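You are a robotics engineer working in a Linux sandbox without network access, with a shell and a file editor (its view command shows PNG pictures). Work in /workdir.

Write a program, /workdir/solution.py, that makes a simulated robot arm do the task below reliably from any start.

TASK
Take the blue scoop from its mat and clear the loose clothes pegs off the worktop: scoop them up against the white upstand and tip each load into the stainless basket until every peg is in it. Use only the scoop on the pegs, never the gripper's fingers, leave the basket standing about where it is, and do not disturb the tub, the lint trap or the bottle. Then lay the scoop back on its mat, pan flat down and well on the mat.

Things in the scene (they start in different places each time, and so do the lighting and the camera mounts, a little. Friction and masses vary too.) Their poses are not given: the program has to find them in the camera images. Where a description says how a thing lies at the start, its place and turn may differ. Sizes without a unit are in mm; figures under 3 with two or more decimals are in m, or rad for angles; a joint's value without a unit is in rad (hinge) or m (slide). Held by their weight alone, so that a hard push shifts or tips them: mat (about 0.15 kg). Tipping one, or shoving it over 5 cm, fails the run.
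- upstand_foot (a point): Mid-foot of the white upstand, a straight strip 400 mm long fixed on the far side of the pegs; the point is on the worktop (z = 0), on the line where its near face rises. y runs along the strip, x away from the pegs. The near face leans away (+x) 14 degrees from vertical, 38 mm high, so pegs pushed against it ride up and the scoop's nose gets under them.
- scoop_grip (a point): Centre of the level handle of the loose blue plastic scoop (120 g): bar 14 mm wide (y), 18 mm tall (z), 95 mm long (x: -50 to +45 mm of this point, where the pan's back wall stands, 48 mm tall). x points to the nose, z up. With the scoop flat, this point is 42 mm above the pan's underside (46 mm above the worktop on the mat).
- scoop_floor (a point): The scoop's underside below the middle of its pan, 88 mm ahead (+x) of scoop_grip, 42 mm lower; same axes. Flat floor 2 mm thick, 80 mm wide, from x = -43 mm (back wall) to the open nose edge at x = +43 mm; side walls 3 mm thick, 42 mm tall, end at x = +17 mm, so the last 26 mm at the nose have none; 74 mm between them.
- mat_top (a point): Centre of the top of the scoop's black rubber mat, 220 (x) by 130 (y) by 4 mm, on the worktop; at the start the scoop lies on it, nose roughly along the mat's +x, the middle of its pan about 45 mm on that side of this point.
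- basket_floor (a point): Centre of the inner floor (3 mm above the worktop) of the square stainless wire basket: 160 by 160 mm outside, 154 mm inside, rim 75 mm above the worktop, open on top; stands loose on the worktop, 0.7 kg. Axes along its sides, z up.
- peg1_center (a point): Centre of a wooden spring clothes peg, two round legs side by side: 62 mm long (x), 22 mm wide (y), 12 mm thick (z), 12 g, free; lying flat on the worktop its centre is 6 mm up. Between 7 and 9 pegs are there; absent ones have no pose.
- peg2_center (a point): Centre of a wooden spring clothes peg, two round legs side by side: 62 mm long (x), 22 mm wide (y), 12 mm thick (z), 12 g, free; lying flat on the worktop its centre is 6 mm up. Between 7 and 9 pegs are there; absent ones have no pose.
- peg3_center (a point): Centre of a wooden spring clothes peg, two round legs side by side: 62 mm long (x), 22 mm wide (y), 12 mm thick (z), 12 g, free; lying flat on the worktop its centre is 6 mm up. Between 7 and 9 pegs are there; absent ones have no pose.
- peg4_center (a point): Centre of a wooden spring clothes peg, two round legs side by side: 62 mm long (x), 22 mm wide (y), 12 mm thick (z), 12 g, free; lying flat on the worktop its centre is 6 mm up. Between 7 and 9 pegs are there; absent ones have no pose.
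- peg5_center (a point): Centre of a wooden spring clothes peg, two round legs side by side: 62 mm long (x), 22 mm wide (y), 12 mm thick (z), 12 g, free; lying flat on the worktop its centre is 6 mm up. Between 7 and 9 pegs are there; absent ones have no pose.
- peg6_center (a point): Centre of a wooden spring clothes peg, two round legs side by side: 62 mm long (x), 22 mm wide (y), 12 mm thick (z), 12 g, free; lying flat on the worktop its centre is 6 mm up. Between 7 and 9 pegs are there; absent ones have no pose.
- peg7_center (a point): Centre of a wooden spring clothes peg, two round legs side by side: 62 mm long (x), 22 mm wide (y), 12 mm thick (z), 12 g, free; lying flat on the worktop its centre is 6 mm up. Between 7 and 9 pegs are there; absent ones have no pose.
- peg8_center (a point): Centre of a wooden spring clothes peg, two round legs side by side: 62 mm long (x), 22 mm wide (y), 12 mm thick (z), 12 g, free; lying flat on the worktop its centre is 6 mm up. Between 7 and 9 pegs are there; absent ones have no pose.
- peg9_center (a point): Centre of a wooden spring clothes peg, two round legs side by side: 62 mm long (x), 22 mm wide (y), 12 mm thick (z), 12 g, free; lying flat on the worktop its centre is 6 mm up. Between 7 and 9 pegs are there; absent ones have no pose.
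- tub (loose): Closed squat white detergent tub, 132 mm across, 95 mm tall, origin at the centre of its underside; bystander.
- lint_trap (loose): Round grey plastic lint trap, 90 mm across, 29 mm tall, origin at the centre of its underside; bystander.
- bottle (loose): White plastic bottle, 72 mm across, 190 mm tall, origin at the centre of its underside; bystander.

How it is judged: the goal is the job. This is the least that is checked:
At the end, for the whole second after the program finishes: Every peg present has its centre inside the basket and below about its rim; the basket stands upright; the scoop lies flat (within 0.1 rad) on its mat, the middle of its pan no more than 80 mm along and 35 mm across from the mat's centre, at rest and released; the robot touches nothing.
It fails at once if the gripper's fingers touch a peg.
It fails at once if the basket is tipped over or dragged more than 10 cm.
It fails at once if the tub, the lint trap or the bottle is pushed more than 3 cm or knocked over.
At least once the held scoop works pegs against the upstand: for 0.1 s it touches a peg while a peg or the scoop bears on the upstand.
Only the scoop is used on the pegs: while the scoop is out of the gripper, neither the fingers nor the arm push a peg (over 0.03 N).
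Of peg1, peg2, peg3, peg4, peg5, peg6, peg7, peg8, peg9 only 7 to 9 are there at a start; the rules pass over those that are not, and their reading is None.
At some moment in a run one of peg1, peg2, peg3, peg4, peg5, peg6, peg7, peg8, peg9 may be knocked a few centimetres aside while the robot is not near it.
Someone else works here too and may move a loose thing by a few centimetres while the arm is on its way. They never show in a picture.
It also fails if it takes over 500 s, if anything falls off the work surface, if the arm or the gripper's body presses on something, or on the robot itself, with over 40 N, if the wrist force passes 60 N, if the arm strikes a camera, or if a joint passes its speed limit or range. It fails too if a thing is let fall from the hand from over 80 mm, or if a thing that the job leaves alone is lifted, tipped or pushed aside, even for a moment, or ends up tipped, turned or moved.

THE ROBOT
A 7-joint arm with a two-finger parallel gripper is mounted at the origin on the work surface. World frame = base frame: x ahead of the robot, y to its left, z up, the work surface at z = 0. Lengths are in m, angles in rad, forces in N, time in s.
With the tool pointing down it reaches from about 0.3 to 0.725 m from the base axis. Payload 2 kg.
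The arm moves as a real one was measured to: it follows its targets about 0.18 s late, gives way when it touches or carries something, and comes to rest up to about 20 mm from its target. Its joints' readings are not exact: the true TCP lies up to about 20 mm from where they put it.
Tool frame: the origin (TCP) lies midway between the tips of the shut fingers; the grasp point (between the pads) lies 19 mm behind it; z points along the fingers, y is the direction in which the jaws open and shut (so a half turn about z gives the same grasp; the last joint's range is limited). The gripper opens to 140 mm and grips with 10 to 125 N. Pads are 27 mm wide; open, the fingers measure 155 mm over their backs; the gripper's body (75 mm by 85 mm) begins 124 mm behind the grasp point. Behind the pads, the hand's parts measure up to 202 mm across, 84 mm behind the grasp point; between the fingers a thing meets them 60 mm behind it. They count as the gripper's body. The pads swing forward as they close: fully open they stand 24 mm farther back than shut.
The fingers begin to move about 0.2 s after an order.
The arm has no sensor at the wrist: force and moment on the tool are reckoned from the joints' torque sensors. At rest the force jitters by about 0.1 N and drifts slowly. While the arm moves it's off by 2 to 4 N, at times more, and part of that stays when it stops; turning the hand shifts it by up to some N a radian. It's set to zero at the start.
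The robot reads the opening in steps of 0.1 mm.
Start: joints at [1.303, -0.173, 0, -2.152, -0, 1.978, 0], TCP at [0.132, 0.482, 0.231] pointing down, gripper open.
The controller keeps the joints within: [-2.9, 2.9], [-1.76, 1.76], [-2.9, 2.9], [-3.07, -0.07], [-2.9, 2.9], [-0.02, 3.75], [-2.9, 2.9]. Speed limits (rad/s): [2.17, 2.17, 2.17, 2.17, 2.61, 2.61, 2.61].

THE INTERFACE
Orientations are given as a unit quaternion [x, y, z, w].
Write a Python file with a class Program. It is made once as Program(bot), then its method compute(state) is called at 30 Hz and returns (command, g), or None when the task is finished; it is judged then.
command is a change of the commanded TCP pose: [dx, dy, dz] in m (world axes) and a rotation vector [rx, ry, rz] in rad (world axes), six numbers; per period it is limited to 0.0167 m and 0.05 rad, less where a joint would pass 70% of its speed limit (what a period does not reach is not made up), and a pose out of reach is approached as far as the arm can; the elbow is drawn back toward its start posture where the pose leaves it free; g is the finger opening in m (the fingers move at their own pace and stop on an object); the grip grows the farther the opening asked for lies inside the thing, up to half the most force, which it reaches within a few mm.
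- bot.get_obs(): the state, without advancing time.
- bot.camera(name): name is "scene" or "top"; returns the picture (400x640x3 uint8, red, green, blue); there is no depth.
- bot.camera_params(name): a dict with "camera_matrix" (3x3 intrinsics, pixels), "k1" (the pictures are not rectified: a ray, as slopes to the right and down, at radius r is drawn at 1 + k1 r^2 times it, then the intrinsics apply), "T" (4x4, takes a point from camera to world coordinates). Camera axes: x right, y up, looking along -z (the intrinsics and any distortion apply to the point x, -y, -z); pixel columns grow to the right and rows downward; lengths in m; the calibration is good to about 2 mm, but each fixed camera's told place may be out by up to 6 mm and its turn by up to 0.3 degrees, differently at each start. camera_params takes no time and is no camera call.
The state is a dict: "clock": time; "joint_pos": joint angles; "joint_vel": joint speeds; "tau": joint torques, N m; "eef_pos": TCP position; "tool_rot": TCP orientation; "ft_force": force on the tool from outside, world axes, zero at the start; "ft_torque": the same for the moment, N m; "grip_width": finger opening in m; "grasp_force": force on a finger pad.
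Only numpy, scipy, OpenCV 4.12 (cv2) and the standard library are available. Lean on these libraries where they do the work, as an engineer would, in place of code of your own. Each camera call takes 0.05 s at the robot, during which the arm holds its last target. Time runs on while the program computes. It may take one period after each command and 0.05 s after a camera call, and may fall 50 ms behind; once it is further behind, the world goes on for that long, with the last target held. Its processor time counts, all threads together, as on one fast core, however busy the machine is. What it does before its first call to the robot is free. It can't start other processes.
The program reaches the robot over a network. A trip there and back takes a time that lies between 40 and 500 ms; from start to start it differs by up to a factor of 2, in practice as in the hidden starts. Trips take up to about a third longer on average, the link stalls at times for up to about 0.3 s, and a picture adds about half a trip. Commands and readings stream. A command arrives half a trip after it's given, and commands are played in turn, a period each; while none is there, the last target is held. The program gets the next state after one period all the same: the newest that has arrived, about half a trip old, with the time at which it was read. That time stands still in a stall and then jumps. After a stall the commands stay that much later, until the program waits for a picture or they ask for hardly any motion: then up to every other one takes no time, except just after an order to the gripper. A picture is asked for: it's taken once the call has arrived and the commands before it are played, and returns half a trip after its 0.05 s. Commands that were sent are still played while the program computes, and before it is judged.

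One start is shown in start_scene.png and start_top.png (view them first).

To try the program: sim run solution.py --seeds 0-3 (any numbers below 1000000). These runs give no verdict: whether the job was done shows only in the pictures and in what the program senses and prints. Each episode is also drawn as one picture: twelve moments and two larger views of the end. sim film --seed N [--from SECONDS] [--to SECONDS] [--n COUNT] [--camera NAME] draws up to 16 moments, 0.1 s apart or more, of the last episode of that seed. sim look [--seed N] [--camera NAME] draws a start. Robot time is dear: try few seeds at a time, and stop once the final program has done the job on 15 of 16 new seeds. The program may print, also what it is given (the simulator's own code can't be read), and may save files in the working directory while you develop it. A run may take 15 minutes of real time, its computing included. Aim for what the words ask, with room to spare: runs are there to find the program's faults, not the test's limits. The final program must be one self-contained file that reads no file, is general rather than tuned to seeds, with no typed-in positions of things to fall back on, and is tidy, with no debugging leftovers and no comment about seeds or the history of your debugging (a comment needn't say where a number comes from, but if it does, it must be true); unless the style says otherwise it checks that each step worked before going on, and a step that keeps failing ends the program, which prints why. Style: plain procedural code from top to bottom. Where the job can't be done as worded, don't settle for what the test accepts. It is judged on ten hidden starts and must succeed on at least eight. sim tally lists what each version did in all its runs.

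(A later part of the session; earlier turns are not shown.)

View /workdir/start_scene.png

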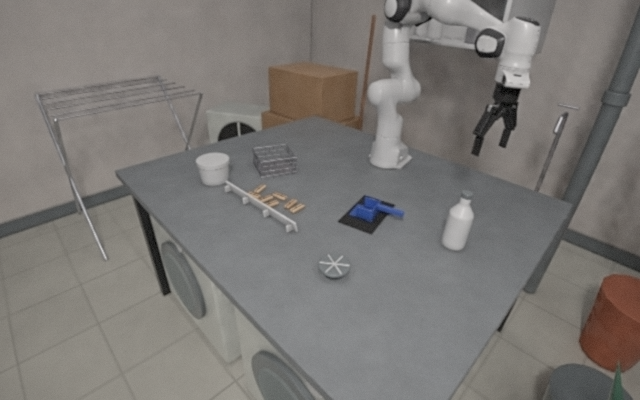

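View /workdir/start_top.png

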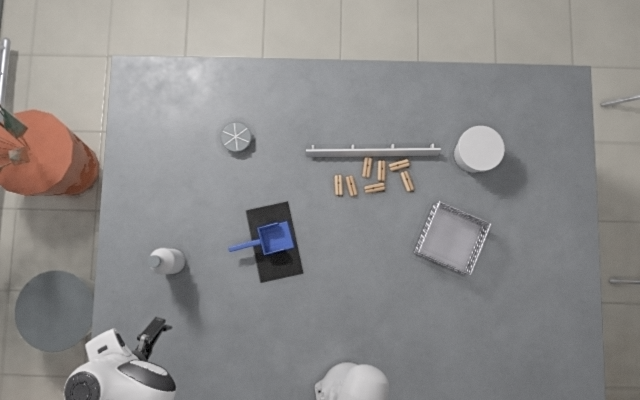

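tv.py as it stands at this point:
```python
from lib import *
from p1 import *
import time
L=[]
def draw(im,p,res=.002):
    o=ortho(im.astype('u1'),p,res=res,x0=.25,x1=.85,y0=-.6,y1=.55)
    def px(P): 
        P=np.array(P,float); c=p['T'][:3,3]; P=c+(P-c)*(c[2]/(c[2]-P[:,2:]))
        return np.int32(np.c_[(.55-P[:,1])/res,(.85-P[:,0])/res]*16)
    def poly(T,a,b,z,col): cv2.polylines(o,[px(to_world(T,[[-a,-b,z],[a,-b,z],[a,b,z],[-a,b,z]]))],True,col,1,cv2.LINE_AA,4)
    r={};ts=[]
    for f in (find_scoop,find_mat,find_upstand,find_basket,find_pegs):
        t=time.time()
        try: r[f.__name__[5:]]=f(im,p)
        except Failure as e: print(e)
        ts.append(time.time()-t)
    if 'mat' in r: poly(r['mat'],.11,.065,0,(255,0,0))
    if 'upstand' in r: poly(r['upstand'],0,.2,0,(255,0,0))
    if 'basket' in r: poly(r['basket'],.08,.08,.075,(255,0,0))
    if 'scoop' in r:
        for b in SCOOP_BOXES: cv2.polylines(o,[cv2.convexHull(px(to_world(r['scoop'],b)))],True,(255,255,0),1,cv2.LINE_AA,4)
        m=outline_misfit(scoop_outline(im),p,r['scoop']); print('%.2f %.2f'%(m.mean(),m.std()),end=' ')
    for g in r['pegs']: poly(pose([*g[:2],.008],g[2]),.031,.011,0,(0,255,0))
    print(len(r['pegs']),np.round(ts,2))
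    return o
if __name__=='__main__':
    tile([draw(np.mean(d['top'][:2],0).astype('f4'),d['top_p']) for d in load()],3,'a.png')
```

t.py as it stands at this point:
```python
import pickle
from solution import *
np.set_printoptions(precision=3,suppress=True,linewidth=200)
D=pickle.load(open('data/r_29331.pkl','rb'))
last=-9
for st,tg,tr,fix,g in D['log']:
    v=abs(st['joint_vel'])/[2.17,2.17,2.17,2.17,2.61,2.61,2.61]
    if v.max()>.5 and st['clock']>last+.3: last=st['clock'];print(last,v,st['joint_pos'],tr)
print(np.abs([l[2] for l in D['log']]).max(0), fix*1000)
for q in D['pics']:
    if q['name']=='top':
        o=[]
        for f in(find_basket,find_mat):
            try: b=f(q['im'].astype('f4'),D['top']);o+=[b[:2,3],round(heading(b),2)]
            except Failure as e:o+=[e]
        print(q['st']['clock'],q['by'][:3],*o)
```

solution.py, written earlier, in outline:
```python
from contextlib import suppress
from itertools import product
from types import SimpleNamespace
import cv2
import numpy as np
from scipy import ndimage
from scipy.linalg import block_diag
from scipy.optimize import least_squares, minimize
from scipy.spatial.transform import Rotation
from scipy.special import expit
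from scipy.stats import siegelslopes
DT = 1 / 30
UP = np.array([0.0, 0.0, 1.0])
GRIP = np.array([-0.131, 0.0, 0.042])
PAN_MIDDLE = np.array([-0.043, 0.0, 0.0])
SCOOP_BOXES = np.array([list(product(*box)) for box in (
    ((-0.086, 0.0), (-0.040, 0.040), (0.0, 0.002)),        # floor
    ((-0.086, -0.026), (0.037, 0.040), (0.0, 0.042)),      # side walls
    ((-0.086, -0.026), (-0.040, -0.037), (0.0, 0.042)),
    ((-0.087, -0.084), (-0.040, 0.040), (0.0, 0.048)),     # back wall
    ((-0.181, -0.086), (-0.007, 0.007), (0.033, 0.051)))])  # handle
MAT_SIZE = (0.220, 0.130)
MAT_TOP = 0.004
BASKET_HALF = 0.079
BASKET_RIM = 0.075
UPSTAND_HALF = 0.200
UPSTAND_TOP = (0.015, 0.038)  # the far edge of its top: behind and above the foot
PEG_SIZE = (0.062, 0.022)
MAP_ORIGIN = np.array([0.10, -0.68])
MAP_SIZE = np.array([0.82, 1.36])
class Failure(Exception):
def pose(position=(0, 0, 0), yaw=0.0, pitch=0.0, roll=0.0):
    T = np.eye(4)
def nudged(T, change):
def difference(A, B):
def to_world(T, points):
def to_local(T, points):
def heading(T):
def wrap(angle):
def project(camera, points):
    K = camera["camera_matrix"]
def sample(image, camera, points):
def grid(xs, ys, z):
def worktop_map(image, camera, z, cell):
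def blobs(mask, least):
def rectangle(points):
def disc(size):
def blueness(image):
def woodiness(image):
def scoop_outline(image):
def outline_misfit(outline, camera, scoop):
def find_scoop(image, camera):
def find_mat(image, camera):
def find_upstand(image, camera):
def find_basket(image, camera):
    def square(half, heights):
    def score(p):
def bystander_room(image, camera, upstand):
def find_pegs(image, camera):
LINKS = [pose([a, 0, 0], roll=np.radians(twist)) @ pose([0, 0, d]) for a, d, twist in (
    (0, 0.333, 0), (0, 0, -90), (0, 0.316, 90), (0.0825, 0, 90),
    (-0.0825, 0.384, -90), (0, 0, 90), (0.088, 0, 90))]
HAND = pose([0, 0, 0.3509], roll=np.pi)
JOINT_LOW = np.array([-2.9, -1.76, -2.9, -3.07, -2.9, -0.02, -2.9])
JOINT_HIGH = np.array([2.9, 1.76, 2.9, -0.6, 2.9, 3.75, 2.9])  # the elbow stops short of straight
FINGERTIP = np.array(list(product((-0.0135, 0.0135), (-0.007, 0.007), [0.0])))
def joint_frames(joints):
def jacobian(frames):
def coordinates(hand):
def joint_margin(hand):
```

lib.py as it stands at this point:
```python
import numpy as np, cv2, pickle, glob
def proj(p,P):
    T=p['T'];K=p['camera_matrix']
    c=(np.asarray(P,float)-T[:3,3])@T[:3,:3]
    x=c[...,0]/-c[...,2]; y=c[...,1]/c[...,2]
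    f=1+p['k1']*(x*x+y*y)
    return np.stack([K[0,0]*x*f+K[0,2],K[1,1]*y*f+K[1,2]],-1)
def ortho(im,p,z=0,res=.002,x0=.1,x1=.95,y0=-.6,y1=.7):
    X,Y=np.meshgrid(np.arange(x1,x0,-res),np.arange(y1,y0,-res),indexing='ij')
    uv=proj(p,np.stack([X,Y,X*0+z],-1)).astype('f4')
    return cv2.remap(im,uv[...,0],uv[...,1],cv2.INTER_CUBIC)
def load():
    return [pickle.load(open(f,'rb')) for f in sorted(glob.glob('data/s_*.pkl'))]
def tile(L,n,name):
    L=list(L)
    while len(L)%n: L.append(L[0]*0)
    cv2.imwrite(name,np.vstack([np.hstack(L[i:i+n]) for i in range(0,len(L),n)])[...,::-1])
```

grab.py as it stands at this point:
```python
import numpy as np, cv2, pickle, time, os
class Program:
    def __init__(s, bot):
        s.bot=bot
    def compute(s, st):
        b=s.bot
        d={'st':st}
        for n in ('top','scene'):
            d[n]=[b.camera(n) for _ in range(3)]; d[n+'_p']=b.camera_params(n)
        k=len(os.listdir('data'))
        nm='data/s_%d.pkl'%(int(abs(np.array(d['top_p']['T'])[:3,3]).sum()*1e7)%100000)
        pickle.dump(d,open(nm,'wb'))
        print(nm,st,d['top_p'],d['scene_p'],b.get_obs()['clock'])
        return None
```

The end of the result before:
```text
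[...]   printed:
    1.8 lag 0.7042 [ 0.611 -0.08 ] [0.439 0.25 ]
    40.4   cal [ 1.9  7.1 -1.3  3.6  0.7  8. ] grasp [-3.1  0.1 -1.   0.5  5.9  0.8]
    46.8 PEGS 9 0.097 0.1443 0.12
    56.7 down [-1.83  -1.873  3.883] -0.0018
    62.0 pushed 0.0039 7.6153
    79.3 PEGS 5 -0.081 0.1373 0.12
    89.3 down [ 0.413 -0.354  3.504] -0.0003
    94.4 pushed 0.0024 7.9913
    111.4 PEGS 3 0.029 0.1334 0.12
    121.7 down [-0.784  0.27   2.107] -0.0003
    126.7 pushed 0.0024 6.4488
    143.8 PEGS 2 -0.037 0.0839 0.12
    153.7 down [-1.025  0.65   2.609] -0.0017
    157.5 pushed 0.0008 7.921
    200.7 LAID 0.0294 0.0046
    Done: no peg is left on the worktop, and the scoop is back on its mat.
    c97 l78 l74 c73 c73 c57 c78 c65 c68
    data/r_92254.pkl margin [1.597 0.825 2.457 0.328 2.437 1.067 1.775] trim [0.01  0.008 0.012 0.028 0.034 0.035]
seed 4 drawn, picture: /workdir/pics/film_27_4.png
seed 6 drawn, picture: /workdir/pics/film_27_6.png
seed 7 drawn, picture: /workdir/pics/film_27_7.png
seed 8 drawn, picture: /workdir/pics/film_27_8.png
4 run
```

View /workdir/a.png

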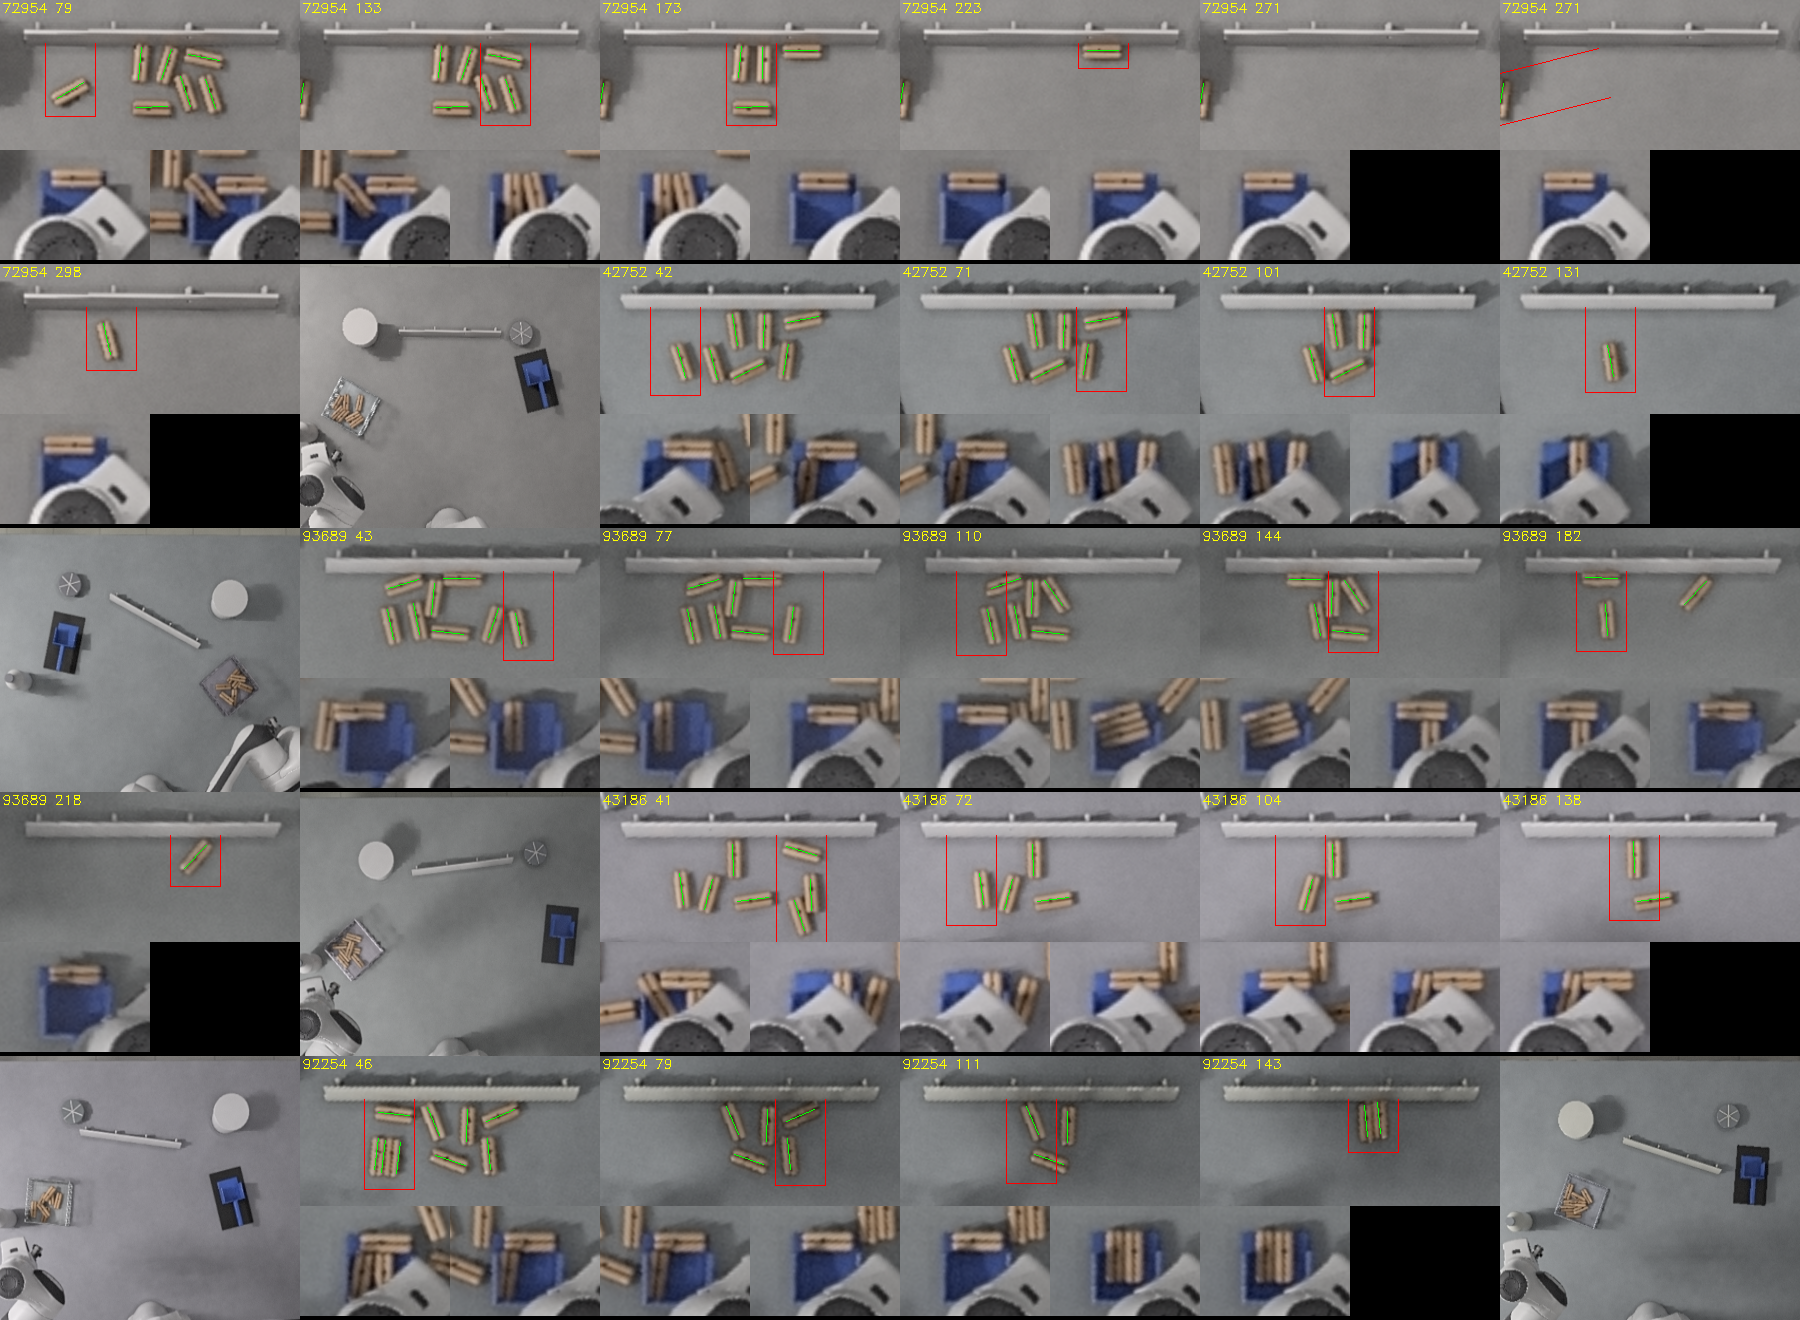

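```bash
cd /workdir; python3 - <<'E'
import pickle,numpy as np
np.set_printoptions(precision=2,suppress=True,linewidth=200)
D=pickle.load(open('data/r_72954.pkl','rb'));last=-9
for st,tg,tr,fix,g in D['log']:
    if (st['joint_pos'][3]>-.9) and st['clock']>last+1: last=st['clock'];print(last,tg[:3,3],st['joint_pos'],tr*1000)
E
sed -i 's/print(nm,.*/print(nm)/; s/for _ in range(3)\]/for _ in range(3 if n=="top" else 1)]/' grab.py; sim run grab.py --seeds 20-59 | grep -E '^seed.*ran|data/' | grep -oE '^seed [0-9]+|s_[0-9]+' | paste - - > map.txt
cat > t.py <<'E'
from lib import *
from solution import *
np.set_printoptions(precision=2,suppress=True,linewidth=200)
M={l.split()[2]:l.split()[1] for l in open('map.txt')};L=[]
import tv
for f in sorted(glob.glob('data/s_*.pkl')):
    d=pickle.load(open(f,'rb'));n=M.get(f[5:-4],f[5:-4])
    bot=SimpleNamespace(get_obs=lambda:d['st'],camera=lambda k:d[k][0],camera_params=lambda k:d[k+'_p'])
    rig=Program(bot).rig;im=np.mean(d['top'],0).astype('f4');o=[n]
    try:
        S=find_scoop(im,rig.top);U=find_upstand(im,rig.top)
        site=SimpleNamespace(upstand=U,mat=find_mat(im,rig.top),basket=find_basket(im,rig.top),room=bystander_room(im,rig.top,U))
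        o+=[calibrate_on_scoop(rig,lambda f:S)];rig.grasp=np.linalg.inv(HAND_ON_HANDLE)
        H=S@HAND_ON_HANDLE
        o+=['spot',touch_spot(rig,im,S,U),'r %.2f'%np.hypot(*H[:2,3]),np.array([joint_margin(h) for h in(H,at_height(H,.1),at_height(H,TRAVEL_HEIGHT))])]
        pegs=survey(rig,site,d['top'][0].astype('f4'));o+=[len(pegs)]
        e,l,p=plan_scooping(rig,site,pegs,[]);o+=['p %.2f'%p,'U %.2f'%np.hypot(*U[:2,3])]
        y=plan_pour(rig,site);P=pour_poses(site.basket,y)
        a=coordinates(hand_for(rig,U@pose([-.06,0,.11],pitch=-.1)));b=coordinates(hand_for(rig,P[0]))
        aw=site.basket[:2,3]-to_world(U,[-.25,0,0])[:2]
        o+=['pour',site.basket[:2,3],'turn %.1f'%wrap(y-np.arctan2(aw[1],aw[0])),np.array([joint_margin(hand_for(rig,U@pose([-.06,0,.02],pitch=-.1))),min(joint_margin(pose(c[:3],*c[3:])) for c in np.linspace(a,b,6)),joint_margin(hand_for(rig,P[3]))])]
        o+=[''.join('.' if is_clear(site,U@pose([0,y,0],pitch=.12)) and is_clear(site,U@pose([-.06,y,.01]))and is_clear(site,U@pose([-.14,y,0],pitch=.42)) else 'X' for y in np.linspace(-.175,.175,15))]
    except Failure as e: o+=['FAIL',e]
    print(*o)
    if f[5:-4] in M:
        import io,contextlib
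        with contextlib.redirect_stdout(io.StringIO()): v=tv.draw(im,rig.top,.003)
        cv2.putText(v,n,(2,14),0,.5,(255,255,0));L.append(v)
tile(L,5,'a.png')
E
python3 t.py
```

View /workdir/a.png

```text
72.325 [ 0.63 -0.3   0.25] [-0.42  0.72 -0.02 -0.89  0.01  1.61  2.41] [-2.44 -0.73 12.39  2.41 -3.94 15.11]
119.1 [0.61 0.14 0.14] [ 0.51  0.93 -0.11 -0.88 -0.39  1.26 -0.76] [  9.85  -3.24   3.76 -12.23 -21.09 -11.07]
120.1333 [0.61 0.14 0.14] [ 0.59  1.07 -0.27 -0.66 -0.32  1.2  -0.82] [ 5.42  2.71  9.67 -7.29 -6.58  6.9 ]
121.1583 [0.61 0.13 0.21] [ 0.61  1.14 -0.37 -0.5  -0.26  1.08 -0.89] [  2.85   7.06  10.37 -36.04  24.43   5.52]
122.1833 [0.6  0.11 0.17] [ 0.66  0.91 -0.43 -0.81 -0.22  1.22 -0.93] [  4.94  12.16  12.04 -29.26  37.35  -7.7 ]
275.0833 [0.57 0.34 0.19] [ 0.53  0.77 -0.15 -0.89  0.19  1.34  0.26] [ 11.21  11.04   5.46  29.79 -20.14  29.12]
26 True spot [ 0.36 -0.2 ] r 0.63 [1.16 1.21 1.02] 9 p 0.12 U 0.58 pour [0.46 0.24] turn 0.0 [0.21 0.29 0.73] ............XXX
31 True spot [0.46 0.11] r 0.55 [0.85 0.9  1.13] 8 p 0.12 U 0.72 pour [ 0.48 -0.25] turn 0.0 [0.68 0.65 0.94] XXXXXX.........
35 True spot [ 0.4  -0.13] r 0.49 [0.64 0.69 0.92] 9 p 0.12 U 0.60 pour [0.47 0.33] turn 0.4 [0.3  0.38 0.71] .............XX
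23 True spot [0.31 0.22] r 0.55 [0.85 0.89 1.12] 9 p 0.12 U 0.57 pour [ 0.55 -0.28] turn -0.8 [0.23 0.31 0.84] ...............
55 True spot [ 0.34 -0.14] r 0.46 [0.54 0.6  0.84] 8 p 0.12 U 0.59 pour [0.45 0.43] turn 0.8 [0.24 0.32 0.82] ..............X
s_23066 True spot [ 0.36 -0.2 ] r 0.62 [1.12 1.17 1.07] 7 p 0.12 U 0.61 pour [0.51 0.27] turn 0.4 [0.33 0.41 0.71] .............XX
22 True spot [ 0.41 -0.08] r 0.51 [0.7  0.75 0.98] 8 p 0.12 U 0.60 pour [0.53 0.45] turn 1.0 [0.29 0.37 0.62] ...............
25 FAIL the mat is not to be seen
41 True spot [ 0.35 -0.24] r 0.57 [0.94 0.98 1.21] 9 p 0.12 U 0.62 pour [0.51 0.34] turn 0.6 [0.34 0.41 0.81] ...............
s_29331 True spot [0.36 0.26] r 0.55 [0.86 0.91 1.14] 9 p 0.12 U 0.67 pour [ 0.45 -0.37] turn -0.2 [0.52 0.56 0.7 ] ...............
29 True spot [0.4  0.15] r 0.57 [0.94 0.99 1.22] 7 p 0.12 U 0.62 pour [ 0.43 -0.39] turn -0.4 [0.33 0.41 0.76] ...............
43 FAIL the mat is not to be seen
s_3062 True spot [0.5  0.17] r 0.56 [0.19 0.19 0.19] 8 p 0.12 U 0.70 pour [ 0.39 -0.31] turn 0.0 [0.63 0.55 1.17] ...............
32 True spot [ 0.36 -0.06] r 0.58 [0.99 1.03 1.21] 9 p 0.12 U 0.57 pour [0.61 0.28] turn 1.2 [0.28 0.35 0.8 ] ...............
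51 True spot [ 0.55 -0.19] r 0.56 [0.88 0.93 1.16] 10 p 0.12 U 0.69 pour [0.45 0.42] turn 0.4 [0.6  0.66 0.73] ...............
s_37690 True spot [0.4  0.07] r 0.57 [0.39 0.39 0.39] 9 p 0.12 U 0.57 pour [ 0.39 -0.39] turn -0.2 [0.21 0.3  0.74] ..............X
40 True spot [ 0.4  -0.15] r 0.65 [0.68 0.68 0.68] 8 p 0.52 U 0.63 pour [0.38 0.27] turn 0.0 [0.42 0.39 1.22] ..........XXXXX
s_42752 True spot [0.52 0.2 ] r 0.65 [1.23 1.19 0.94] 7 p 0.12 U 0.64 pour [ 0.4  -0.31] turn 0.0 [0.51 0.47 1.06] ...............
s_43186 True spot [ 0.47 -0.09] r 0.62 [0.4 0.4 0.4] 7 p 0.12 U 0.68 pour [0.44 0.4 ] turn 0.4 [0.56 0.63 0.83] ..............X
45 True spot [ 0.46 -0.1 ] r 0.56 [0.3 0.3 0.3] 9 p 0.12 U 0.68 pour [0.57 0.3 ] turn 0.6 [0.53 0.59 0.6 ] XX...........XX
39 True spot [ 0.45 -0.17] r 0.58 [0.18 0.18 0.18] 9 p 0.12 U 0.67 pour [0.42 0.25] turn 0.0 [0.51 0.5  1.2 ] ...........XXXX
47 True spot [0.5  0.28] r 0.64 [1.21 1.22 0.98] 7 p 0.12 U 0.71 pour [ 0.56 -0.27] turn -0.4 [0.68 0.74 0.76] X..............
46 True spot [0.36 0.2 ] r 0.52 [0.73 0.78 1.01] 8 p 0.12 U 0.71 pour [ 0.56 -0.31] turn -0.6 [0.65 0.72 0.84] ...............
44 True spot [0.48 0.11] r 0.65 [1.23 1.18 0.94] 9 p 0.12 U 0.70 pour [ 0.46 -0.26] turn 0.0 [0.63 0.58 1.03] XXXXXX.........
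s_57912 True spot [ 0.39 -0.15] r 0.60 [1.03 1.07 1.17] 9 p 0.12 U 0.68 pour [0.47 0.46] turn 0.8 [0.52 0.59 0.85] X..............
28 True spot [ 0.37 -0.2 ] r 0.61 [1.07 1.12 1.12] 8 p 0.12 U 0.59 pour [0.46 0.3 ] turn 0.2 [0.25 0.33 0.67] ..............X
38 True spot [ 0.4  -0.26] r 0.64 [1.21 1.21 0.97] 7 p 0.12 U 0.64 pour [0.47 0.3 ] turn 0.0 [0.39 0.43 0.6 ] ...............
36 True spot [0.43 0.11] r 0.61 [0.23 0.23 0.23] 8 p 0.12 U 0.62 pour [ 0.43 -0.36] turn -0.2 [0.36 0.43 0.71] ...............
52 True spot [0.35 0.1 ] r 0.46 [0.53 0.59 0.83] 8 p 0.12 U 0.70 pour [ 0.42 -0.22] turn 0.0 [0.61 0.57 1.09] XXX............
58 True spot [ 0.44 -0.1 ] r 0.71 [0.89 0.83 0.52] 7 p 0.12 U 0.65 pour [0.46 0.41] turn 0.6 [0.47 0.54 0.74] .............XX
54 True spot [ 0.41 -0.1 ] r 0.52 [0.75 0.8  1.03] 9 p 0.12 U 0.59 pour [0.57 0.38] turn 1.0 [0.25 0.33 0.65] X..............
50 True spot [0.4  0.08] r 0.56 [0.91 0.95 1.18] 9 p 0.12 U 0.60 pour [ 0.38 -0.29] turn 0.0 [0.32 0.31 1.  ] XXXXXXX........
27 True spot [0.31 0.24] r 0.52 [0.76 0.81 1.04] 7 p 0.12 U 0.71 pour [ 0.64 -0.33] turn -1.0 [0.66 0.47 0.77] ...............
s_66272 True spot [0.47 0.06] r 0.55 [0.47 0.47 0.47] 9 p 0.12 U 0.71 pour [ 0.53 -0.44] turn -0.8 [0.63 0.69 0.75] ...............
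48 True spot [0.44 0.13] r 0.54 [0.83 0.88 1.1 ] 9 p 0.12 U 0.64 pour [ 0.38 -0.4 ] turn 0.0 [0.42 0.45 0.66] ...............
30 True spot [ 0.48 -0.16] r 0.60 [-0.16 -0.16 -0.16] 7 p 0.12 U 0.65 pour [0.46 0.27] turn 0.0 [0.44 0.48 0.85] .............XX
s_72954 True spot [ 0.52 -0.19] r 0.64 [1.22 1.2  0.96] 7 p 0.12 U 0.73 pour [0.47 0.4 ] turn 0.4 [0.69 0.74 0.8 ] ...............
24 True spot [0.35 0.16] r 0.56 [0.9  0.95 1.18] 7 p 0.12 U 0.57 pour [ 0.46 -0.36] turn -0.6 [0.19 0.27 0.78] X..............
49 True spot [0.38 0.12] r 0.64 [1.21 1.22 0.98] 7 p 0.12 U 0.63 pour [ 0.42 -0.35] turn 0.0 [0.44 0.46 0.69] X..............
56 True spot [0.38 0.24] r 0.59 [0.99 1.04 1.2 ] 9 p 0.12 U 0.66 pour [ 0.55 -0.42] turn -1.0 [0.5  0.57 0.83] ...............
57 True spot [ 0.44 -0.11] r 0.57 [0.94 0.99 1.22] 8 p 0.12 U 0.61 pour [0.39 0.39] turn 0.2 [0.32 0.39 0.75] ...............
21 True spot [ 0.48 -0.08] r 0.57 [0.05 0.05 0.05] 7 p 0.12 U 0.65 pour [0.42 0.26] turn 0.0 [0.45 0.47 1.11] ..........XXXXX
53 True spot [ 0.34 -0.12] r 0.52 [0.74 0.78 1.01] 9 p 0.12 U 0.59 pour [0.53 0.44] turn 1.2 [0.26 0.34 0.78] ...............
20 True spot [ 0.49 -0.1 ] r 0.68 [0.52 0.52 0.52] 9 p 0.12 U 0.66 pour [0.48 0.4 ] turn 0.6 [0.49 0.55 0.72] ..............X
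37 True spot [0.35 0.16] r 0.57 [0.94 0.98 1.21] 9 p 0.12 U 0.64 pour [ 0.44 -0.31] turn 0.0 [0.4  0.45 0.72] XXX............
s_88072 True spot [0.43 0.2 ] r 0.63 [1.15 1.2  1.04] 7 p 0.12 U 0.70 pour [ 0.59 -0.34] turn -0.8 [0.6  0.66 0.67] ..............X
34 True spot [ 0.38 -0.22] r 0.55 [0.87 0.91 1.14] 8 p 0.12 U 0.71 pour [0.46 0.36] turn 0.2 [0.62 0.64 0.82] X..............
33 True spot [0.39 0.12] r 0.51 [0.71 0.76 0.99] 8 p 0.12 U 0.57 pour [ 0.53 -0.41] turn -1.0 [0.26 0.34 0.86] ............XXX
s_92254 True spot [ 0.38 -0.22] r 0.63 [1.18 1.23 1.  ] 8 p 0.12 U 0.62 pour [0.44 0.25] turn 0.0 [0.35 0.37 0.95] .............XX
59 True spot [ 0.4  -0.16] r 0.51 [0.72 0.77 1.  ] 8 p 0.12 U 0.64 pour [0.57 0.33] turn 1.0 [0.41 0.48 0.84] ..............X
s_93689 True spot [ 0.43 -0.28] r 0.61 [1.07 1.12 1.12] 8 p 0.12 U 0.71 pour [0.4  0.38] turn 0.0 [0.65 0.56 0.85] ...............
42 FAIL the mat is not to be seen
```

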